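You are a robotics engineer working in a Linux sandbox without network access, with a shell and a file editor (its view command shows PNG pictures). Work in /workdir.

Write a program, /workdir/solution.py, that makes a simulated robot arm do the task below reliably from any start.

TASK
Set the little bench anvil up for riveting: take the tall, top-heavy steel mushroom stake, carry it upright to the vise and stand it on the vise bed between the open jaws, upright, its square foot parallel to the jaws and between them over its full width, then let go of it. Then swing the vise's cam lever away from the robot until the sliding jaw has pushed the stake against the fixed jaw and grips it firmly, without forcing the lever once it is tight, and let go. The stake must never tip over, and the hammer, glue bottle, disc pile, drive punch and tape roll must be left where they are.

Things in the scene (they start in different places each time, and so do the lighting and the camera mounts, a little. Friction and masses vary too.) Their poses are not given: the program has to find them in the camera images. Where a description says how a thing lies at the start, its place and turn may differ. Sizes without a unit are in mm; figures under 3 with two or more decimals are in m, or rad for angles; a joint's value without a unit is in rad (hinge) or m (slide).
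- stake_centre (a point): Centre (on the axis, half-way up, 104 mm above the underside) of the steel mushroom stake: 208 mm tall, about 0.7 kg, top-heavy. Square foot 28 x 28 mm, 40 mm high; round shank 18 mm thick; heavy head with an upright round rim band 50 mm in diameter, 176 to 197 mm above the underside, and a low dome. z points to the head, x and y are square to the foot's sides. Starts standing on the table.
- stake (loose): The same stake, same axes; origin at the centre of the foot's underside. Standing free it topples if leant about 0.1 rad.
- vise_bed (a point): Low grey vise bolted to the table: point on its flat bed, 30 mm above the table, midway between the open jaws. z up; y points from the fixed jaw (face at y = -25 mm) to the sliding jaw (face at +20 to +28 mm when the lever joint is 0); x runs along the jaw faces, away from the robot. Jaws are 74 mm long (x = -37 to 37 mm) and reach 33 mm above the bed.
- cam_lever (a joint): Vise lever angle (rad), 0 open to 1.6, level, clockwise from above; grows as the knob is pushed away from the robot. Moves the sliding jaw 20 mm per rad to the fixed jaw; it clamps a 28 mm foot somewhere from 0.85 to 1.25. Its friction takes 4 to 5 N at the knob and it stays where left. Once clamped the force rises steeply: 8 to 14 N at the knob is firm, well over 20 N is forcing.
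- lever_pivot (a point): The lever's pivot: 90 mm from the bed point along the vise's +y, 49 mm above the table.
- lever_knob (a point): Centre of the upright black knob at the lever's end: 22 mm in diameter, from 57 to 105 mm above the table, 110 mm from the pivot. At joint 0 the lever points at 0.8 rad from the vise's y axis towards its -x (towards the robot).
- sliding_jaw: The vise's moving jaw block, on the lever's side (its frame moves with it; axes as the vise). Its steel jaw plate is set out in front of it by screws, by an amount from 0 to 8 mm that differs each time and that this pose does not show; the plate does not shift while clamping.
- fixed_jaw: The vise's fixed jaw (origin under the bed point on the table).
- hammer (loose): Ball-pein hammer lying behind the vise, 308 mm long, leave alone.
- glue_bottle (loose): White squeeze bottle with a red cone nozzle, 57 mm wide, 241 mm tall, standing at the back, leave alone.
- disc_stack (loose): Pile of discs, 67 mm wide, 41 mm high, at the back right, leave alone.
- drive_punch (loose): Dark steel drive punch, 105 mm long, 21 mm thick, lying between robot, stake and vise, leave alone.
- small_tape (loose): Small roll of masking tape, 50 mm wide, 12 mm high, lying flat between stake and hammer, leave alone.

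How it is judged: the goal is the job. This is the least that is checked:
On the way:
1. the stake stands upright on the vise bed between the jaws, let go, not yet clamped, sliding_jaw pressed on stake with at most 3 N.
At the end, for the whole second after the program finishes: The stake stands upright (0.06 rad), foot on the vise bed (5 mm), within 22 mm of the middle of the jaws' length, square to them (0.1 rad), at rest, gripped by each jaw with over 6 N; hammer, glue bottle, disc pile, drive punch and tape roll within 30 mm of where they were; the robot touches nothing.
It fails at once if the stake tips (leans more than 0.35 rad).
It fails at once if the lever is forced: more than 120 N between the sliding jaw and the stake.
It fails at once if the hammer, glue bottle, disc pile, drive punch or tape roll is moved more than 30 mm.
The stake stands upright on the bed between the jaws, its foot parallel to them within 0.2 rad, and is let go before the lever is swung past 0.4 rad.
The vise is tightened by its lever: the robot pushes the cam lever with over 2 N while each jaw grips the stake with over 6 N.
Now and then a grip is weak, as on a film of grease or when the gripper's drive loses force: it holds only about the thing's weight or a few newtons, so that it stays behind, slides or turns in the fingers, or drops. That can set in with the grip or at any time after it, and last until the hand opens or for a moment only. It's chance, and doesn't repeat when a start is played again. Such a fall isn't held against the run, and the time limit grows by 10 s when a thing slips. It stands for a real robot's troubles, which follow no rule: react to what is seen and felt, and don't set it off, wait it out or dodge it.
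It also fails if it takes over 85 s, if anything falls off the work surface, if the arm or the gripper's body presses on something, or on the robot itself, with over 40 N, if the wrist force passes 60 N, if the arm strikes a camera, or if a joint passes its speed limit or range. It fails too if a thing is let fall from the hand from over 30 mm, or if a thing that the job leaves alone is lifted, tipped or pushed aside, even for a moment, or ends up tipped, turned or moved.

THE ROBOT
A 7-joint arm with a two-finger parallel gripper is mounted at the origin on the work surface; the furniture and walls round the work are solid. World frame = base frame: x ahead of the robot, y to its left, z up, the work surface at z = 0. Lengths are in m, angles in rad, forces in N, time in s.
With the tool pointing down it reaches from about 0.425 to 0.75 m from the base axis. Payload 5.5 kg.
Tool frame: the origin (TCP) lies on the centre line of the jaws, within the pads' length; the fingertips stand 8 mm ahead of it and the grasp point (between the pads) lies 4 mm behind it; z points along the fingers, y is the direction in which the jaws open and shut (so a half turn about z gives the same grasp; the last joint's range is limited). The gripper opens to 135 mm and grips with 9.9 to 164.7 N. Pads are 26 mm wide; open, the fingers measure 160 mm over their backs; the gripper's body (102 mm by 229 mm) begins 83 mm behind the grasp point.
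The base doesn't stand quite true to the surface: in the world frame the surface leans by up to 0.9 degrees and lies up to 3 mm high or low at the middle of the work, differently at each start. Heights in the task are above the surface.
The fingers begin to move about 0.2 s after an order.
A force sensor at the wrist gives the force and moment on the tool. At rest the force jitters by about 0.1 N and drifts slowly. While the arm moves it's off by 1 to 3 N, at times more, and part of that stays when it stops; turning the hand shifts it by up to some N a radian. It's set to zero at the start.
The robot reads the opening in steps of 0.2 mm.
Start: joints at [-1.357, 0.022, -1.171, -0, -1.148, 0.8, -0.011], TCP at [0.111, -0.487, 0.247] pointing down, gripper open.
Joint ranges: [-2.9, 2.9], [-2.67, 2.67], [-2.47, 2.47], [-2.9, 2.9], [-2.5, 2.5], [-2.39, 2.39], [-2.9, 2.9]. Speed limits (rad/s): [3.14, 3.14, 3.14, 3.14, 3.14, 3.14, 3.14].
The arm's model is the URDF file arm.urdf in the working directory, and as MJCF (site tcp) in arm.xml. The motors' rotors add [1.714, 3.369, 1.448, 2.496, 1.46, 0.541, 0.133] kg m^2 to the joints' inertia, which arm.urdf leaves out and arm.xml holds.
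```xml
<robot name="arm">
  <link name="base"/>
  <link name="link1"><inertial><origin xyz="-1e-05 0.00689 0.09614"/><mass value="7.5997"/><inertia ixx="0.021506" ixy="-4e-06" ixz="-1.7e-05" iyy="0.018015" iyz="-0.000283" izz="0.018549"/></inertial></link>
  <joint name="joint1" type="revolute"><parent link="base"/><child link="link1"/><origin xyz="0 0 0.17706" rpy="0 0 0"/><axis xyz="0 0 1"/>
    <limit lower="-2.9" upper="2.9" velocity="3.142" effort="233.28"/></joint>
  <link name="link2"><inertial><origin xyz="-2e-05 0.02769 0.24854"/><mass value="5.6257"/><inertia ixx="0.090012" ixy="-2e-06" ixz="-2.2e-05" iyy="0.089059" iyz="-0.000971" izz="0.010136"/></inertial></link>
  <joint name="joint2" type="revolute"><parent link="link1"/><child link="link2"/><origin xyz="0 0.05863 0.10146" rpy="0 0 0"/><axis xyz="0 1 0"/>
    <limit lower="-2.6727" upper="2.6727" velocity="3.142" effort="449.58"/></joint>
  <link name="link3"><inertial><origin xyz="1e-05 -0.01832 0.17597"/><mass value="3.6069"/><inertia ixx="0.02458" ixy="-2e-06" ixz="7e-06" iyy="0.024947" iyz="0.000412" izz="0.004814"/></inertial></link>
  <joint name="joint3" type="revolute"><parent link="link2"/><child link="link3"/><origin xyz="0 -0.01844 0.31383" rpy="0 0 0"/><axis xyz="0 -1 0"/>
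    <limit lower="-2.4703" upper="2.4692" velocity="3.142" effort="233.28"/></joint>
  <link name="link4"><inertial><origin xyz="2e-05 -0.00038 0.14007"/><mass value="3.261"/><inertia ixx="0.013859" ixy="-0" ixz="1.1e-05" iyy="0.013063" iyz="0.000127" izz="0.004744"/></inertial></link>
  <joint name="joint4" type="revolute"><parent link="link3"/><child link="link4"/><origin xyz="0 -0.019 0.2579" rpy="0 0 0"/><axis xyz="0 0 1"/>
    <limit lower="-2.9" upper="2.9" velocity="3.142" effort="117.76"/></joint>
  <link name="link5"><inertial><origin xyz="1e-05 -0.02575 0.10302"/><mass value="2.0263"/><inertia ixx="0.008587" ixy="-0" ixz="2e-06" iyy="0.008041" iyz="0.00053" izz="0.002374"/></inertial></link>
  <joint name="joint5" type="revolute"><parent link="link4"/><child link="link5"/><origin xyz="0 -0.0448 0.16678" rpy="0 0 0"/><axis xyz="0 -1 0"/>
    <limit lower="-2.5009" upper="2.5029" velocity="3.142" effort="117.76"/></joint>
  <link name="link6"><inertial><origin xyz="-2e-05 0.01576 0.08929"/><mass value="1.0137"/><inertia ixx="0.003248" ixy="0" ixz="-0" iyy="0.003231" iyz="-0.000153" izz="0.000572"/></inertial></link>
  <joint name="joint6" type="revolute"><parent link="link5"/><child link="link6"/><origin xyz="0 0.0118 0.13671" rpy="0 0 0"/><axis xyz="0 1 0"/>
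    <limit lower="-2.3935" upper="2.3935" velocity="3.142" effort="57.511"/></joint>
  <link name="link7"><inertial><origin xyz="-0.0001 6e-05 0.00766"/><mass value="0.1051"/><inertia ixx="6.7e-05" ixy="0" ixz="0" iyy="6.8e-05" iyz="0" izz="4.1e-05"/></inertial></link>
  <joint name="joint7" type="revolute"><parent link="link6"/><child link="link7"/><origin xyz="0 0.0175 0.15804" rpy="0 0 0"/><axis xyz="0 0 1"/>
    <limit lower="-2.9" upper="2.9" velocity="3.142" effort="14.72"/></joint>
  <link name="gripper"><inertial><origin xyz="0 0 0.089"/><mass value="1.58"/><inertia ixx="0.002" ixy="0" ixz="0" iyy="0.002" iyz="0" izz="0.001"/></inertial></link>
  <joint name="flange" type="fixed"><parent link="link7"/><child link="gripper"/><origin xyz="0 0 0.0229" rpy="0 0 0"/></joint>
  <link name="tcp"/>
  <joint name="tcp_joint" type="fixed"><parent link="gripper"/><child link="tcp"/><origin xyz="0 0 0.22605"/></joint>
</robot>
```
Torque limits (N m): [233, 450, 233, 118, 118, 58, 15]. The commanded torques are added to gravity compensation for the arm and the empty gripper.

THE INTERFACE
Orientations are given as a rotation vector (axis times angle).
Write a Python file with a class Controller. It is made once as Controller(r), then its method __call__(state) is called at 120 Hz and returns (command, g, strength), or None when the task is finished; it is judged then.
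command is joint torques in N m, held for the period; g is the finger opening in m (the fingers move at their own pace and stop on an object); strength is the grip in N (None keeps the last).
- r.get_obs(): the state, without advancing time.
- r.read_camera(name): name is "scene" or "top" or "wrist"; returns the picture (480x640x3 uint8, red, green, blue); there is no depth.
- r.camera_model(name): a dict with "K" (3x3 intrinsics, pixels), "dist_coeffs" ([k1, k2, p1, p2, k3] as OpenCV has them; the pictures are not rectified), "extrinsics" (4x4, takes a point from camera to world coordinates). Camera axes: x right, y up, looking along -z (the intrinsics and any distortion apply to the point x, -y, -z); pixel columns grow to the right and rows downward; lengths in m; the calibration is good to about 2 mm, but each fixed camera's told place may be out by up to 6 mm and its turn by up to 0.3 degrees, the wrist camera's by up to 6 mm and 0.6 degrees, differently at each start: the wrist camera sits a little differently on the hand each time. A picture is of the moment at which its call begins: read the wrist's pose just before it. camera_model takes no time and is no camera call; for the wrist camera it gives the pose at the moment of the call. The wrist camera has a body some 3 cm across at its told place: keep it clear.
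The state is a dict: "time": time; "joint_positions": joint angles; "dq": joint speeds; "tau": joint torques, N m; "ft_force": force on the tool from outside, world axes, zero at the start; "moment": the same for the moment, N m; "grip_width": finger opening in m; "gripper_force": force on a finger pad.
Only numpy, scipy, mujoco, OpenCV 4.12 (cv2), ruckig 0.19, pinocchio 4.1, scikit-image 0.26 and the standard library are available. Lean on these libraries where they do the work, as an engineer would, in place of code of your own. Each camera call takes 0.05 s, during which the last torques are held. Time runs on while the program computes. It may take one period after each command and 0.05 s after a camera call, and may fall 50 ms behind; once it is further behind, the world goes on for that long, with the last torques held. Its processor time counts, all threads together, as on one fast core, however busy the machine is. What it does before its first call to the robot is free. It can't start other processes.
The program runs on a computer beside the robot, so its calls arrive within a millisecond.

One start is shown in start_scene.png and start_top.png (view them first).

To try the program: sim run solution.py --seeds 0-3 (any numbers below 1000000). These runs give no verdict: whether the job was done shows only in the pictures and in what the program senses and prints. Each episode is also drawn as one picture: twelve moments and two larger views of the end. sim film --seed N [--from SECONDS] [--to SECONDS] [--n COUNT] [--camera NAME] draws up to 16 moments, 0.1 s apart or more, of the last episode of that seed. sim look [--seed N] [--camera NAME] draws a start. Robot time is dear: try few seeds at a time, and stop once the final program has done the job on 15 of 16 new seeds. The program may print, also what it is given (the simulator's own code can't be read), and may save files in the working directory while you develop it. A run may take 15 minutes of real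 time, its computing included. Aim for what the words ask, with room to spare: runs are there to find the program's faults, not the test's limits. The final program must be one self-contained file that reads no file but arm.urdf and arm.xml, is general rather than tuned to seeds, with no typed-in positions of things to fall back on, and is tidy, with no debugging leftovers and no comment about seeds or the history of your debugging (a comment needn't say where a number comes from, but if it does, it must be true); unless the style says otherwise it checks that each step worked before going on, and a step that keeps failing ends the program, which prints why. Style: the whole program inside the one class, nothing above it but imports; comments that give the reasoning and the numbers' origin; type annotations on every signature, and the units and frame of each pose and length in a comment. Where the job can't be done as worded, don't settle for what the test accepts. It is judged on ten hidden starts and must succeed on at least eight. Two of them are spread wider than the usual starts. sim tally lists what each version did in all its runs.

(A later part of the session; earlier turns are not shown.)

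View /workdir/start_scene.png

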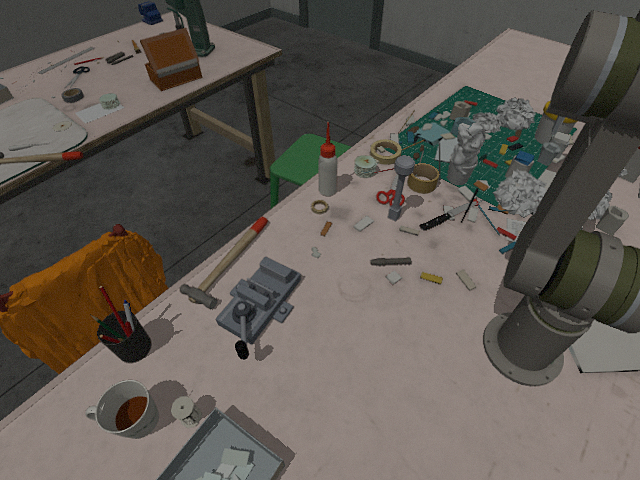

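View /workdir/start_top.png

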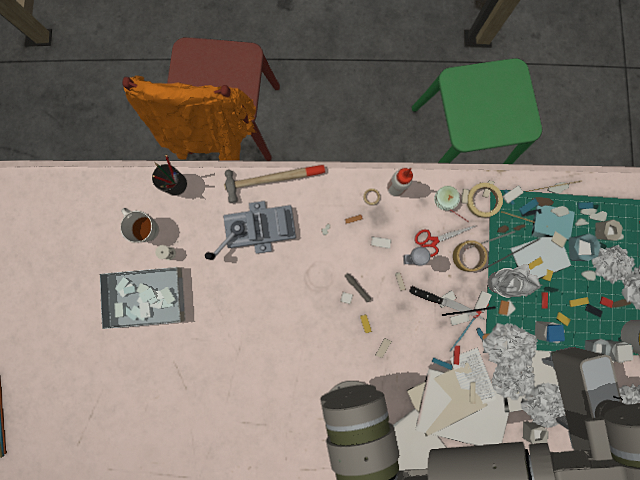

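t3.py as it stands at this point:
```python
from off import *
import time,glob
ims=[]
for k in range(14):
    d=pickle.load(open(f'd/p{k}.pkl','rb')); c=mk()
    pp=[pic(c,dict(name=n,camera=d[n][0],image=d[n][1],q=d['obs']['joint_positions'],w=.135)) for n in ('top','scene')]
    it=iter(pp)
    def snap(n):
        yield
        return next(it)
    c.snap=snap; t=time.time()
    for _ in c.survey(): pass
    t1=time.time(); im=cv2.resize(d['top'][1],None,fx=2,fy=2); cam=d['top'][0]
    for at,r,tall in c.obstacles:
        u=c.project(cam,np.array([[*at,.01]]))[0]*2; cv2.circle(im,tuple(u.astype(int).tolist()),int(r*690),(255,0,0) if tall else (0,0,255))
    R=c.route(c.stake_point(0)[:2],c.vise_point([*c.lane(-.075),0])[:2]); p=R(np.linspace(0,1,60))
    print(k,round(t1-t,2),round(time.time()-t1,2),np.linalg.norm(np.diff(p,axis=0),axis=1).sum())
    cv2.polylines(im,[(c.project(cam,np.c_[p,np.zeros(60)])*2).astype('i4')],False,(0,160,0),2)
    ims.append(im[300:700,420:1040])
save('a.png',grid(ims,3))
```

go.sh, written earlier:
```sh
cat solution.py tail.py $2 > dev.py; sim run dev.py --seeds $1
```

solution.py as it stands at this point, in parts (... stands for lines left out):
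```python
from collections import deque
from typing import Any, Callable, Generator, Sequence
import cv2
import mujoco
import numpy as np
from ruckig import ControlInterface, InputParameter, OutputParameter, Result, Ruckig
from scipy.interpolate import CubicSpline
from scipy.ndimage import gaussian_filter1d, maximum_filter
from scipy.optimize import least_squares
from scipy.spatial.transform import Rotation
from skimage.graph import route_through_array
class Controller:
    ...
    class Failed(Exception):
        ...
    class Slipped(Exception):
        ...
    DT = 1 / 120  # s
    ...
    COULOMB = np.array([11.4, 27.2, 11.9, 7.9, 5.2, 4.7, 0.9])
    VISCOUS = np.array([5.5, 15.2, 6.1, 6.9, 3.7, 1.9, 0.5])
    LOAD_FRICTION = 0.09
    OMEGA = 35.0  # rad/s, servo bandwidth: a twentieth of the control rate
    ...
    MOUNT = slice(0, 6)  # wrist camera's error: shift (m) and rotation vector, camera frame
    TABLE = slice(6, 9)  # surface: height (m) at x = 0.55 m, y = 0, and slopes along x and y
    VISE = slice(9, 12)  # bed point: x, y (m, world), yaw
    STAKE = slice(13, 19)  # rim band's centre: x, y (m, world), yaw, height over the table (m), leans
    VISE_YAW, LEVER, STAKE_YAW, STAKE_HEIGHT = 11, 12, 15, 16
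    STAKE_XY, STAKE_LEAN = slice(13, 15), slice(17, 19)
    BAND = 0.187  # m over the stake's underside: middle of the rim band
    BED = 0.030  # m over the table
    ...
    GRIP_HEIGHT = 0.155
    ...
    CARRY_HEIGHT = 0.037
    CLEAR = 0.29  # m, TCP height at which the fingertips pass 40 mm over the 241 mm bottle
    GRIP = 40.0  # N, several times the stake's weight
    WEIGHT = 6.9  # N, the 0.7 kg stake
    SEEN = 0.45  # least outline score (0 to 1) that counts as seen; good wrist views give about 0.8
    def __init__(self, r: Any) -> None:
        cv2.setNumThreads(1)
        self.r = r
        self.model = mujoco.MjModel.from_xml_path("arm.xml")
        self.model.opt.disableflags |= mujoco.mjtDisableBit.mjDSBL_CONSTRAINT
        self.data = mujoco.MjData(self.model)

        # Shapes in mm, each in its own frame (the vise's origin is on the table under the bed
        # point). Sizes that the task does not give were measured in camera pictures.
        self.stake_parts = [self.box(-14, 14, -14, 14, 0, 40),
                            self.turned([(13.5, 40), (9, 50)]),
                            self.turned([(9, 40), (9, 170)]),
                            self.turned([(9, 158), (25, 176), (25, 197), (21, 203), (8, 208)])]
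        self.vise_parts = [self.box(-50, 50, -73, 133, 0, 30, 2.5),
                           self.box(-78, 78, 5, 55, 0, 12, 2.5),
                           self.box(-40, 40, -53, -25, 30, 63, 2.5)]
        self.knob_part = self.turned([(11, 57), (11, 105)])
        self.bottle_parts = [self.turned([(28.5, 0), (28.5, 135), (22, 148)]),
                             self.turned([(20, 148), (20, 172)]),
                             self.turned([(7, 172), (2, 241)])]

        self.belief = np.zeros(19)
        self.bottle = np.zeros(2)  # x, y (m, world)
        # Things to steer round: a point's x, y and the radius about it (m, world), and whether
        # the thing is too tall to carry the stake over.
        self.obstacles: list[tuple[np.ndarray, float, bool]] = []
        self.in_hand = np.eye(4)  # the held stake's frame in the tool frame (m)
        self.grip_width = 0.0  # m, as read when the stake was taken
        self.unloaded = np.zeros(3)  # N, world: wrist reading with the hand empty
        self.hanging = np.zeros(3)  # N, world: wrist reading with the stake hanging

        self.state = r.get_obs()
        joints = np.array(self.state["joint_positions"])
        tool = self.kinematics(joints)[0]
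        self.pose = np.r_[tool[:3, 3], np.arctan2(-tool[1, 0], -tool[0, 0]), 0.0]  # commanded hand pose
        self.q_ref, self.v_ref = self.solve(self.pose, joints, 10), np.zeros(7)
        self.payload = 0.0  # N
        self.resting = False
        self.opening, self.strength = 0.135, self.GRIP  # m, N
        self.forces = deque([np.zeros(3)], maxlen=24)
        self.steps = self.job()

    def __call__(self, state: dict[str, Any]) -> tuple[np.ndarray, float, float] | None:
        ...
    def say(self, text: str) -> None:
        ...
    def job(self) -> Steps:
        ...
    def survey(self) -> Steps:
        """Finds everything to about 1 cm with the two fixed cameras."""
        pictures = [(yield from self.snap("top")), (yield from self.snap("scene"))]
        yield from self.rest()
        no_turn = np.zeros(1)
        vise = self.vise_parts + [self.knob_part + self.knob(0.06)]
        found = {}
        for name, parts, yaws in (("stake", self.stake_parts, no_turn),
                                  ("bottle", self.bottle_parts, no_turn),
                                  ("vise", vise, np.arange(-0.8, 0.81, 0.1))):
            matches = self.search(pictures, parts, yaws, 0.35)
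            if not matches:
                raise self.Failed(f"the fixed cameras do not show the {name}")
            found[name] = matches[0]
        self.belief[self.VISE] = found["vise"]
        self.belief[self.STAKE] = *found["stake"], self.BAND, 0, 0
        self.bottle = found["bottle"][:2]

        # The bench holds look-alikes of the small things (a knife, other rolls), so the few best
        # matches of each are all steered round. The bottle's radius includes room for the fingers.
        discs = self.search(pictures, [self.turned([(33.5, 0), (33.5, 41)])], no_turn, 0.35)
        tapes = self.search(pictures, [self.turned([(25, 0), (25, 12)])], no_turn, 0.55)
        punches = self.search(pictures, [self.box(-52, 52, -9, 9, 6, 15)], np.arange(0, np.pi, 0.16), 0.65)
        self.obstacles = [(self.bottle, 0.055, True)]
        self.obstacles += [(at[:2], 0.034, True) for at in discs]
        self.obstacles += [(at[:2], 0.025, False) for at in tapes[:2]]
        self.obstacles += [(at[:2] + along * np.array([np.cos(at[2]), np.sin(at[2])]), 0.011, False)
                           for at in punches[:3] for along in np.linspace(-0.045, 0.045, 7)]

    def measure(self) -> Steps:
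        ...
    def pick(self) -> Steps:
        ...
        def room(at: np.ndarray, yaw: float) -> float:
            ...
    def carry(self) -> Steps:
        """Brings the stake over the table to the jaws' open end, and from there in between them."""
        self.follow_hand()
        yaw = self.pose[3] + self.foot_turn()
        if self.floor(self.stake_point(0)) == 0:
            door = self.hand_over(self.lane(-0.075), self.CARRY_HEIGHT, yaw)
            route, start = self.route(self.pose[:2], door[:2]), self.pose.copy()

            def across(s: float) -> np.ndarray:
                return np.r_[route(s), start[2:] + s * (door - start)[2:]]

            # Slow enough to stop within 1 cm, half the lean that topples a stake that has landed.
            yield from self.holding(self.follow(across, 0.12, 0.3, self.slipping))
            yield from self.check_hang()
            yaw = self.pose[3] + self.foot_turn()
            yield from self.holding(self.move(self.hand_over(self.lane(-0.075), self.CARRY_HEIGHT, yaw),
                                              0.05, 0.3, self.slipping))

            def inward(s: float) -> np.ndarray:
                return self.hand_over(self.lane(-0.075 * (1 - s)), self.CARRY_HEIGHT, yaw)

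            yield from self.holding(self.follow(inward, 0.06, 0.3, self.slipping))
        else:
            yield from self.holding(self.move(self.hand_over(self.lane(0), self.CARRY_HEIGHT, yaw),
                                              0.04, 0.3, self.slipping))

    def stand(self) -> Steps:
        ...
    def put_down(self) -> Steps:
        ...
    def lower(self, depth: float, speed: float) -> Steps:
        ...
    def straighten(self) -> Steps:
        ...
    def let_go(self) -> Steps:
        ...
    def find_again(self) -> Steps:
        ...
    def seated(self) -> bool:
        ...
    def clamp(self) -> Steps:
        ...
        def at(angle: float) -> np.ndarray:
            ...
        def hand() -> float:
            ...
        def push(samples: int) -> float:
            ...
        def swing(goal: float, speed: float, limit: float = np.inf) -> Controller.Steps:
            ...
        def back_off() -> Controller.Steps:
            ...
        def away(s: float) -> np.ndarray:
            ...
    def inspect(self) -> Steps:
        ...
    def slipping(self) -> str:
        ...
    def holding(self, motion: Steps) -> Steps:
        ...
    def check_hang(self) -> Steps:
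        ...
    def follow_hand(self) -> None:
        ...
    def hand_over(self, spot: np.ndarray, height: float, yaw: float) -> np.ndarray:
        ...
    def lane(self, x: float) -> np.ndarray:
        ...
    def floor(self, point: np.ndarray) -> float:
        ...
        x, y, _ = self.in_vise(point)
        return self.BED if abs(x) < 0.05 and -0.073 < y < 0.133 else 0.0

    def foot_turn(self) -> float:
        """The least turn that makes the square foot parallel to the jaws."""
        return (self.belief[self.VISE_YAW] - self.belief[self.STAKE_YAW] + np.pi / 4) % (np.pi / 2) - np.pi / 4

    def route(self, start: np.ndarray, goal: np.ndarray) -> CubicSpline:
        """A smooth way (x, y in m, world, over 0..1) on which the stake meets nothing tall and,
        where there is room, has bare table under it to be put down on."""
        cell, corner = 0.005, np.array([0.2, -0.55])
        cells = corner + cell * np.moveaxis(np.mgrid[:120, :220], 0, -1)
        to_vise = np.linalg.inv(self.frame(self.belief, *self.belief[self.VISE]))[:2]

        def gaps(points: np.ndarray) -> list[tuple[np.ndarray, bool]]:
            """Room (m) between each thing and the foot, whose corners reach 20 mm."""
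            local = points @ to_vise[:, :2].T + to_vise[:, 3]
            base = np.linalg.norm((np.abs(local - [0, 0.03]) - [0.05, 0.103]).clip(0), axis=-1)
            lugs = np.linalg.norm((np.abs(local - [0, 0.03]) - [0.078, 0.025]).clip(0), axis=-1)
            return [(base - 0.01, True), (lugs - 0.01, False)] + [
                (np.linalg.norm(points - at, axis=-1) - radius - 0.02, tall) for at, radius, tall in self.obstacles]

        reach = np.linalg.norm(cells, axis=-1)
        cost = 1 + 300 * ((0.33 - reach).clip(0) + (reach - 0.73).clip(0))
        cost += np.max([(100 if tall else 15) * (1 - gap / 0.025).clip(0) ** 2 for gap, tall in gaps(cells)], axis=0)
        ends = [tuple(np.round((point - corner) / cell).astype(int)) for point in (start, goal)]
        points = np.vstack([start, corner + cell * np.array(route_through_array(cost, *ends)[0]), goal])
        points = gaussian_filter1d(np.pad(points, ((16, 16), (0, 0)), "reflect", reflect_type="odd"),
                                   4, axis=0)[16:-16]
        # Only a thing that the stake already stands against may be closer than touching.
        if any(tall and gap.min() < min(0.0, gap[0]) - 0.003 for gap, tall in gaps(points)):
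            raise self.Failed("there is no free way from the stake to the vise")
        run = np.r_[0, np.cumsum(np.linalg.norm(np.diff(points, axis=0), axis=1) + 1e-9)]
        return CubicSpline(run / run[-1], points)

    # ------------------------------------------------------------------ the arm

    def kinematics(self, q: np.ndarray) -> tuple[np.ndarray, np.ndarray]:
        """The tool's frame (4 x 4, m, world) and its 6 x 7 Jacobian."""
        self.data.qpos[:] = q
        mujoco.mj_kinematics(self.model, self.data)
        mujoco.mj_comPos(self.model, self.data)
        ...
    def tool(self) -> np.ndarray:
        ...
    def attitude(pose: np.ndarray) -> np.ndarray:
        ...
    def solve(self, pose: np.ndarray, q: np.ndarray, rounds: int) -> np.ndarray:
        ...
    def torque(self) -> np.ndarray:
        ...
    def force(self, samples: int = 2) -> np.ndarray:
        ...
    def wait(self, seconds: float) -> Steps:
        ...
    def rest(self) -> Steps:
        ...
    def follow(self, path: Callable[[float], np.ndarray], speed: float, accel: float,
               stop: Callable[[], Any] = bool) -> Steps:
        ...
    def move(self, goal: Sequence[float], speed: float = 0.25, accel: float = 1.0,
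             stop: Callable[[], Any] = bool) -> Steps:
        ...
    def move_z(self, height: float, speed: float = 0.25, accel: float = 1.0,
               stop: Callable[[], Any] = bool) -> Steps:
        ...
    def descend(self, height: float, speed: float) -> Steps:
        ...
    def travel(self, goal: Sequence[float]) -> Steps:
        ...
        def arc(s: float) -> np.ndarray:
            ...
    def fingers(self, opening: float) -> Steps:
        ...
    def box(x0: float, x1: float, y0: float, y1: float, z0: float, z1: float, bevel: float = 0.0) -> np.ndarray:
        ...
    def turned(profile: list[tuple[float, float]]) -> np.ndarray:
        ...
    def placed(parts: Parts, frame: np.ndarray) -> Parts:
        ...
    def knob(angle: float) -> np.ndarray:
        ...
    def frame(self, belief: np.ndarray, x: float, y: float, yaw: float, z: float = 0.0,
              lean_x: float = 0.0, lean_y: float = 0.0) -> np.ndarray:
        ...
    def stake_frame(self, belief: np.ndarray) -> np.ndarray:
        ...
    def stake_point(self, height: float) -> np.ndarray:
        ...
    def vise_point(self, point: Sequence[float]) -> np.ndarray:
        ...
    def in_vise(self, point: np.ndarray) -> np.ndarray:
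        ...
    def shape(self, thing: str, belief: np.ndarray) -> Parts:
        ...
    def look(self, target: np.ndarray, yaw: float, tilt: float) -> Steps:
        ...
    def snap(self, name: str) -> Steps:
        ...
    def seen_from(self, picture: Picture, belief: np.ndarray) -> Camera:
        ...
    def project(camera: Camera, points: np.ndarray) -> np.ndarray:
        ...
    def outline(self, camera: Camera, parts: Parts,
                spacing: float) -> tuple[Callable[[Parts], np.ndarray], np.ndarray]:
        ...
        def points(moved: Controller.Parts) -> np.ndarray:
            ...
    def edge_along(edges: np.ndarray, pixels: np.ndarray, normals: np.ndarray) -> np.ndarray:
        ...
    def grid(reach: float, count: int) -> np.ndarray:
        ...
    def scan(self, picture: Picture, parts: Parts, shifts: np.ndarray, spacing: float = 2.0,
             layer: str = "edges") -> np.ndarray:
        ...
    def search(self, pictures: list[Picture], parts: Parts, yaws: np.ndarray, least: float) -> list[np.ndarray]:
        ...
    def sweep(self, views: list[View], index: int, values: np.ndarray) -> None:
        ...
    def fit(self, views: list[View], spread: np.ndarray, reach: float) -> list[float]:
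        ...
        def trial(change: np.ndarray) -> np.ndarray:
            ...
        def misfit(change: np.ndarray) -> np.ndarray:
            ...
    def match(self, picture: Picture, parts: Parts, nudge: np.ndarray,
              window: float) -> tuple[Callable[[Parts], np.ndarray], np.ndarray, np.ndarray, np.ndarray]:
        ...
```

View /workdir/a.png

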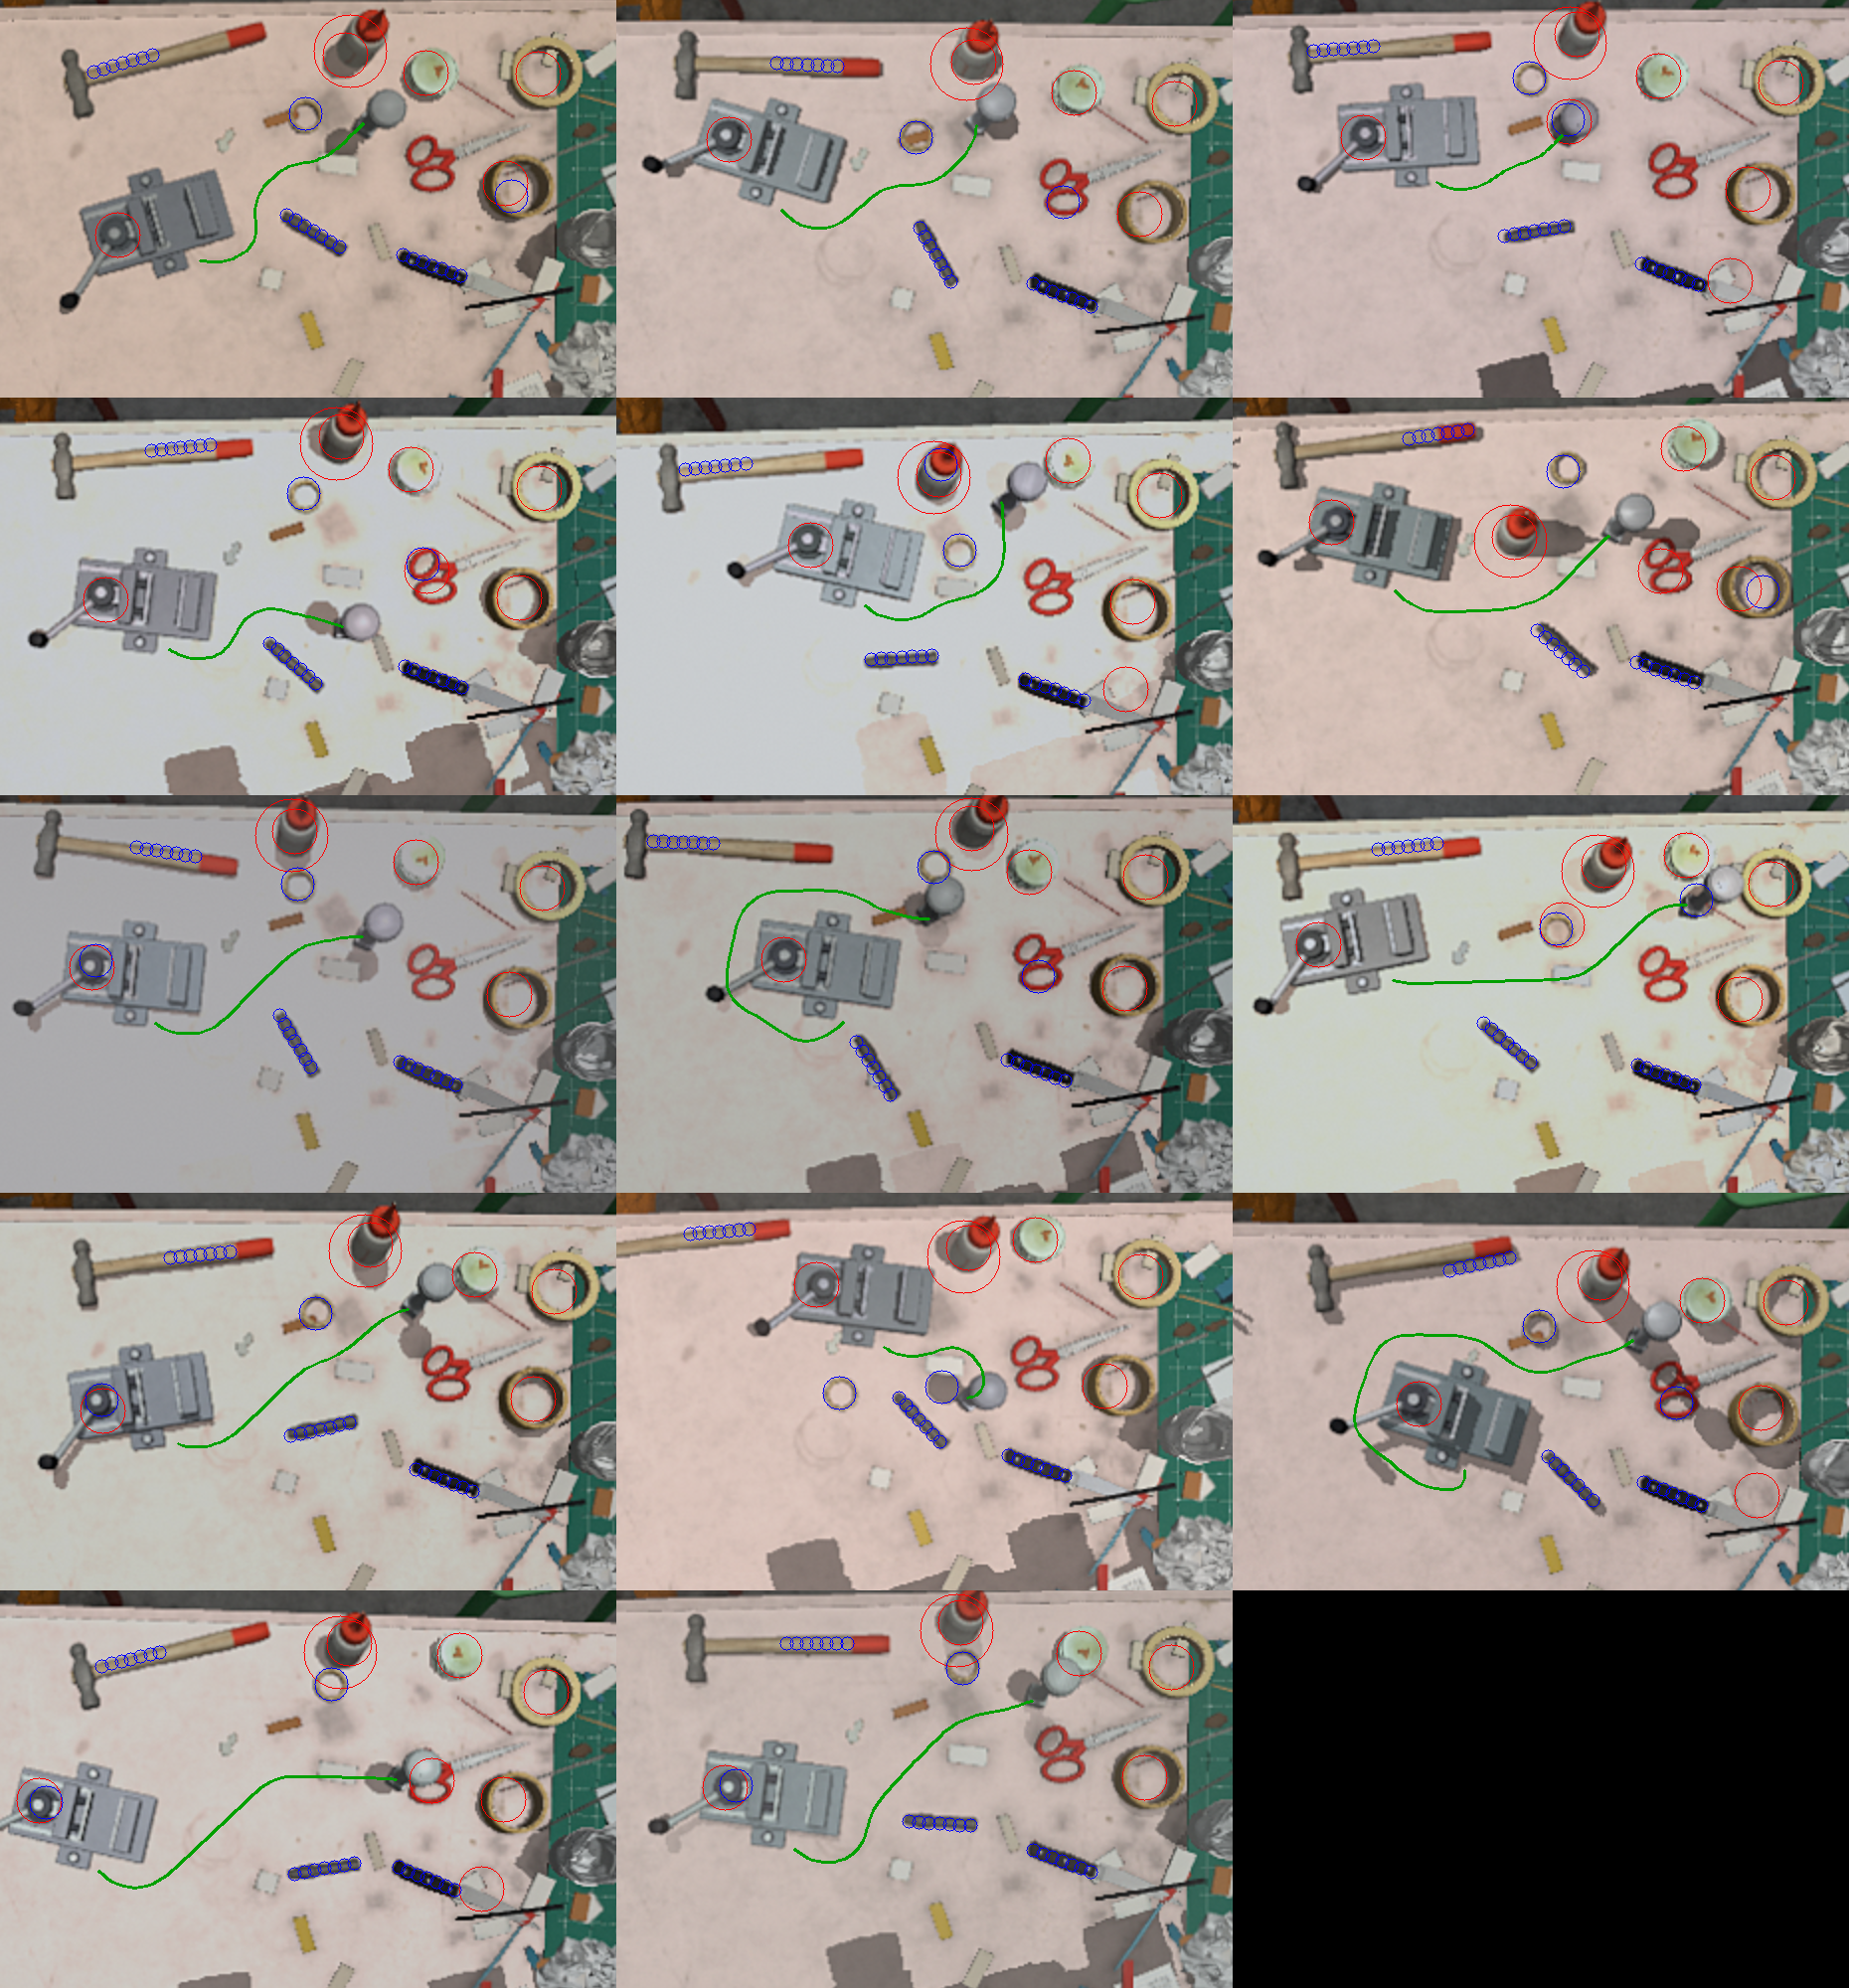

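```bash
cd /workdir; python - <<'E'
s=open('solution.py').read()
def rep(a,b):
    global s
    assert s.count(a)==1,a
    s=s.replace(a,b)
rep('''        # Things to steer round: a point's x, y and the radius about it (m, world), and whether
        # the thing is too tall to carry the stake over.
        self.obstacles: list[tuple[np.ndarray, float, bool]] = []''','''        # Things to steer round, as upright cylinders: centre (x, y in m, world), radius, height (m).
        self.obstacles: list[tuple[np.ndarray, float, float]] = []''')
rep('''        self.obstacles = [(self.bottle, 0.055, True)]
        self.obstacles += [(at[:2], 0.034, True) for at in discs]
        self.obstacles += [(at[:2], 0.025, False) for at in tapes[:2]]
        self.obstacles += [(at[:2] + along * np.array([np.cos(at[2]), np.sin(at[2])]), 0.011, False)
                           for at in punches[:3] for along in np.linspace(-0.045, 0.045, 7)]
''','''        small = [(at[:2], 0.034, 0.041) for at in discs] + [(at[:2], 0.025, 0.012) for at in tapes[:2]]
        small += [(at[:2] + along * np.array([np.cos(at[2]), np.sin(at[2])]), 0.011, 0.021)
                  for at in punches[:3] for along in np.linspace(-0.045, 0.045, 7)]
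        # A match that overlaps the stake's foot is the stake itself, or its shadow.
        self.obstacles = [(self.bottle, 0.05, 0.241)] + [
            thing for thing in small if np.linalg.norm(thing[0] - found["stake"][:2]) > thing[1] + 0.014]
''')
a=s.index('    def route('); b=s.index('    # ------------------------------------------------------------------ the arm')
s=s[:a]+'''    def route(self, start: np.ndarray, goal: np.ndarray) -> tuple[CubicSpline, float]:
        """A smooth way (x, y in m, world, over 0..1) that has bare table under it wherever there
        is room, to put the stake down on; and the height (m) of the tallest thing it does cross."""
        cell, corner = 0.005, np.array([0.2, -0.55])
        cells = corner + cell * np.moveaxis(np.mgrid[:120, :220], 0, -1)
        to_vise = np.linalg.inv(self.frame(self.belief, *self.belief[self.VISE]))[:2]

        def gaps(points: np.ndarray) -> list[tuple[np.ndarray, float]]:
            """Each thing's height and the room (m) between it and the foot, whose corners reach
            20 mm. The whole lever side of the vise is out of bounds."""
            local = points @ to_vise[:, :2].T + to_vise[:, 3]
            base = np.linalg.norm((np.abs(local - [0, 0.03]) - [0.05, 0.103]).clip(0), axis=-1)
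            return [(base - 0.012, 0.063), (0.02 - local[..., 1], 0.105)] + [
                (np.linalg.norm(points - at, axis=-1) - radius - 0.02, height) for at, radius, height in self.obstacles]

        reach = np.linalg.norm(cells, axis=-1)
        cost = 1 + 300 * ((0.33 - reach).clip(0) + (reach - 0.73).clip(0))  # stay where the arm is at ease
        cost += np.max([(4 if height < self.CARRY_HEIGHT else 500 * height) * (1 - gap / 0.02).clip(0, 2) ** 2
                        for gap, height in gaps(cells)], axis=0)
        ends = [tuple(np.round((point - corner) / cell).astype(int)) for point in (start, goal)]
        points = np.vstack([start, corner + cell * np.array(route_through_array(cost, *ends)[0][1:-1]).reshape(-1, 2),
                            goal])
        points = gaussian_filter1d(np.pad(points, ((16, 16), (0, 0)), "reflect", reflect_type="odd"),
                                   4, axis=0)[16:-16]
        # Leaving a thing that the stake starts close to is not crossing it.
        tallest = max([0.0] + [height for gap, height in gaps(points) if gap.min() < min(0.0, gap[0] - 0.003)])
        if tallest > 0.05:
            raise self.Failed("there is no free way from the stake to the vise")
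        run = np.r_[0, np.cumsum(np.linalg.norm(np.diff(points, axis=0), axis=1) + 1e-9)]
        return CubicSpline(run / run[-1], points), tallest

'''+s[b:]
rep('''            door = self.hand_over(self.lane(-0.075), self.CARRY_HEIGHT, yaw)
            route, start = self.route(self.pose[:2], door[:2]), self.pose.copy()
''','''            door = self.hand_over(self.lane(-0.075), self.CARRY_HEIGHT, yaw)
            route, tallest = self.route(self.pose[:2], door[:2])
            higher = max(tallest + 0.008 - self.CARRY_HEIGHT, 0.0)
            yield from self.holding(self.move_z(self.pose[2] + higher, 0.06, 0.3, self.slipping))
            start = self.pose.copy()
            door[2] += higher
''')
open('solution.py','w').write(s)
E
sed -i 's/R=c.route(\(.*\)); p=R/R,tall=c.route(\1); print(tall); p=R/; s/if tall else/if tall>.03 else/' t3.py; OMP_NUM_THREADS=1 python t3.py | paste - -
```

View /workdir/a.png

```text
0.0	0 2.24 0.02 0.33974753907798255
0.0	1 2.02 0.02 0.35530480674153425
0.0	2 2.3 0.01 0.21117725070521826
0.0	3 2.19 0.02 0.2902785849531369
0.0	4 2.41 0.02 0.32587374315769607
0.0	5 2.6 0.01 0.3639121030943618
0.0	6 2.99 0.03 0.3650302283850475
0.021	7 2.44 0.01 0.2540521274978766
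0.0	8 3.02 0.02 0.478762980300679
0.0	9 3.37 0.01 0.4148004850976036
0.0	10 2.31 0.01 0.20653624755092437
0.021	11 3.4 0.02 0.3612439986688876
0.0	12 3.62 0.03 0.5107566965694567
0.0	13 2.43 0.02 0.4552834973871843
```

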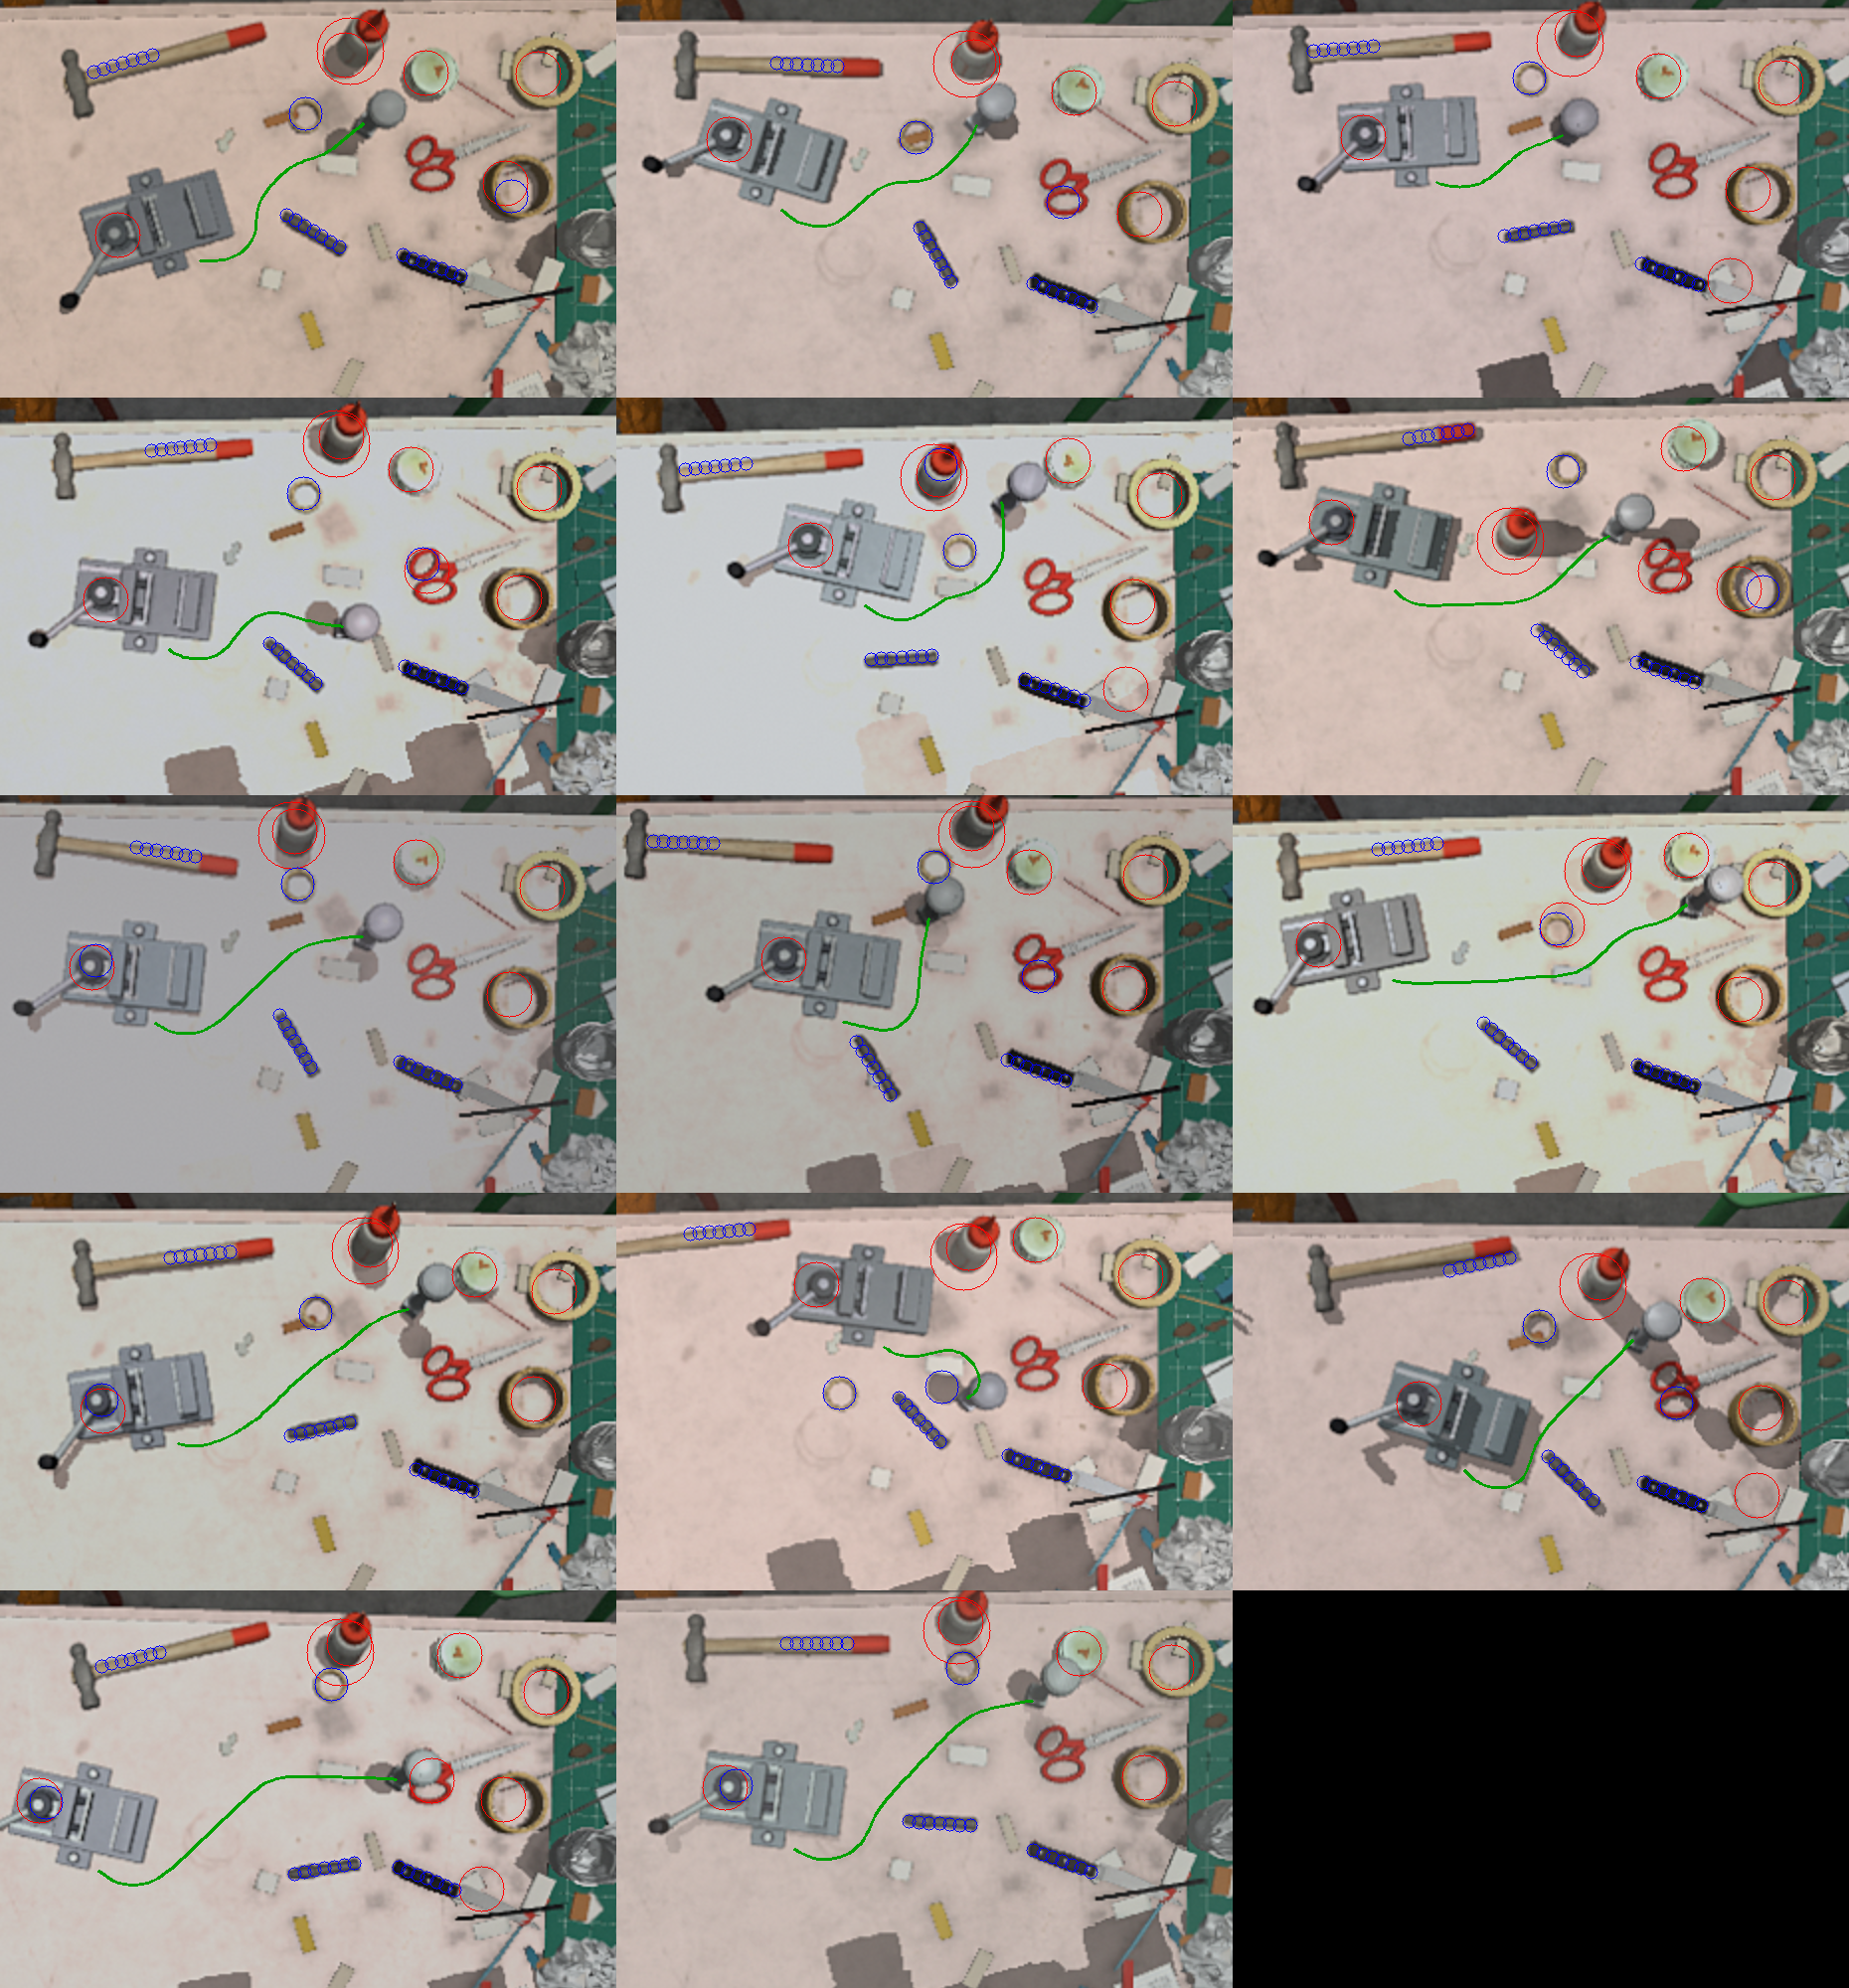

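```bash
cd /workdir; python - <<'E'
s=open('solution.py').read()
def rep(a,b):
    global s
    assert s.count(a)==1,a
    s=s.replace(a,b)
rep('''            base = np.linalg.norm((np.abs(local - [0, 0.03]) - [0.05, 0.103]).clip(0), axis=-1)
            return [(base - 0.012, 0.063), (0.02 - local[..., 1], 0.105)] + [''','''            base, jaws = (np.linalg.norm((np.abs(local) - half).clip(0), axis=-1)
                          for half in ([0.05, 0.073], [0.04, 0.053]))
            return [(base - 0.016, self.BED), (jaws - 0.02, 0.063), (0.02 - local[..., 1], 0.105)] + [''')
rep("(4 if height < self.CARRY_HEIGHT else 500 * height)","(4 if height < self.BED else 500 * height)")
open('solution.py','w').write(s)
E
time sh go.sh 2,3,4,6
```

```text
seed 2: ran (53.29 s, 3.37 s of it while the program computed)
  peaks (forces smoothed over 0.04 s; joint_speed as a share of its limit): {'wrist_N': 12.04, 'joint_speed': 0.62}
  printed:
    tag 3562_729
       scores [0.8  0.8  0.73 0.73 0.76 0.86] lever 0.037 tab [0.0001 0.0015 0.01  ]
     12.2 s  stake at [ 0.545 -0.142], vise at [ 0.543  0.181 -0.249]
     17.3 s  putting the stake down: its weight did not come onto the hand
     18.1 s  DBG lean [0.001 0.004] 0.58
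     22.5 s  DBG again [0.85 0.8 ] [ 0.0823 -0.3126 -0.    ] 0.117
     31.9 s  DBG hang 0.51 [0.0004 0.0002 0.0006] 0.014
     34.6 s  DBG lean [ 0.003 -0.003] 0.47
     38.7 s  DBG again [0.78 0.67] [-0.0003 -0.0029  0.03  ] 0.041
     48.8 s  lever at 1.01 rad with 10.6 N on the knob
     52.0 s  done: the stake is clamped at x = -0.1 mm, y = -10.9 mm in the vise
seed 3: ran (42.96 s, 2.8 s of it while the program computed)
  peaks (forces smoothed over 0.04 s; joint_speed as a share of its limit): {'wrist_N': 11.68, 'joint_speed': 0.61}
  printed:
    tag 3542_812
       scores [0.78 0.82 0.81 0.82 0.71 0.74] lever 0.109 tab [-0.0005  0.0149  0.0052]
     11.5 s  stake at [ 0.547 -0.062], vise at [0.552 0.142 0.048]
     19.9 s  DBG hang 0.39 [ 0.0004 -0.0023 -0.0009] -0.002
     22.7 s  DBG lean [0.007 0.007] 0.27
     27.0 s  DBG again [0.62 0.64] [-0.     -0.0056  0.03  ] -0.004
     38.4 s  lever at 1.23 rad with 10.0 N on the knob
     41.7 s  done: the stake is clamped at x = -0.1 mm, y = -10.7 mm in the vise
seed 4: ran (43.08 s, 2.83 s of it while the program computed)
  peaks (forces smoothed over 0.04 s; joint_speed as a share of its limit): {'wrist_N': 12.08, 'joint_speed': 0.6}
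  printed:
    tag 3881_971
       scores [0.83 0.79 0.79 0.76 0.8  0.87] lever 0.132 tab [ 0.0039 -0.0085  0.0003]
     11.5 s  stake at [ 0.614 -0.16 ], vise at [ 0.542  0.043 -0.25 ]
     21.4 s  DBG hang 0.58 [ 0.0007 -0.0004  0.0004] 0.017
     24.3 s  DBG lean [-0.005  0.003] 0.53
     28.5 s  DBG again [0.69 0.72] [ 0.0001 -0.0036  0.03  ] 0.003
     38.6 s  lever at 1.06 rad with 11.1 N on the knob
     41.8 s  done: the stake is clamped at x = 0.2 mm, y = -10.7 mm in the vise
seed 6: ran (54.31 s, 3.25 s of it while the program computed)
  peaks (forces smoothed over 0.04 s; joint_speed as a share of its limit): {'wrist_N': 10.71, 'joint_speed': 0.62}
  printed:
    tag 3733_712
       scores [0.82 0.83 0.79 0.82 0.81 0.85] lever 0.100 tab [ 0.0029 -0.0119  0.0033]
     12.0 s  stake at [ 0.538 -0.121], vise at [ 0.478  0.192 -0.077]
     17.1 s  putting the stake down: its weight did not come onto the hand
     17.6 s  DBG lean [0.012 0.001] 0.57
     22.0 s  DBG again [0.8 0.8] [ 0.0839 -0.3074 -0.    ] 0.538
     31.3 s  DBG hang 0.59 [ 0.0002 -0.      0.0005] -0.007
     34.1 s  DBG lean [0.   0.01] 0.62
     38.4 s  DBG again [0.7  0.73] [-0.0001 -0.0035  0.03  ] -0.008
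     49.7 s  lever at 1.22 rad with 9.7 N on the knob
     53.0 s  done: the stake is clamped at x = -0.2 mm, y = -10.9 mm in the vise
seed 2 drawn, picture: /workdir/pics/film_26_2.png
seed 3 drawn, picture: /workdir/pics/film_26_3.png
seed 4 drawn, picture: /workdir/pics/film_26_4.png
seed 6 drawn, picture: /workdir/pics/film_26_6.png
4 run

real	2m21.037s
user	0m0.048s
sys	0m0.012s
```

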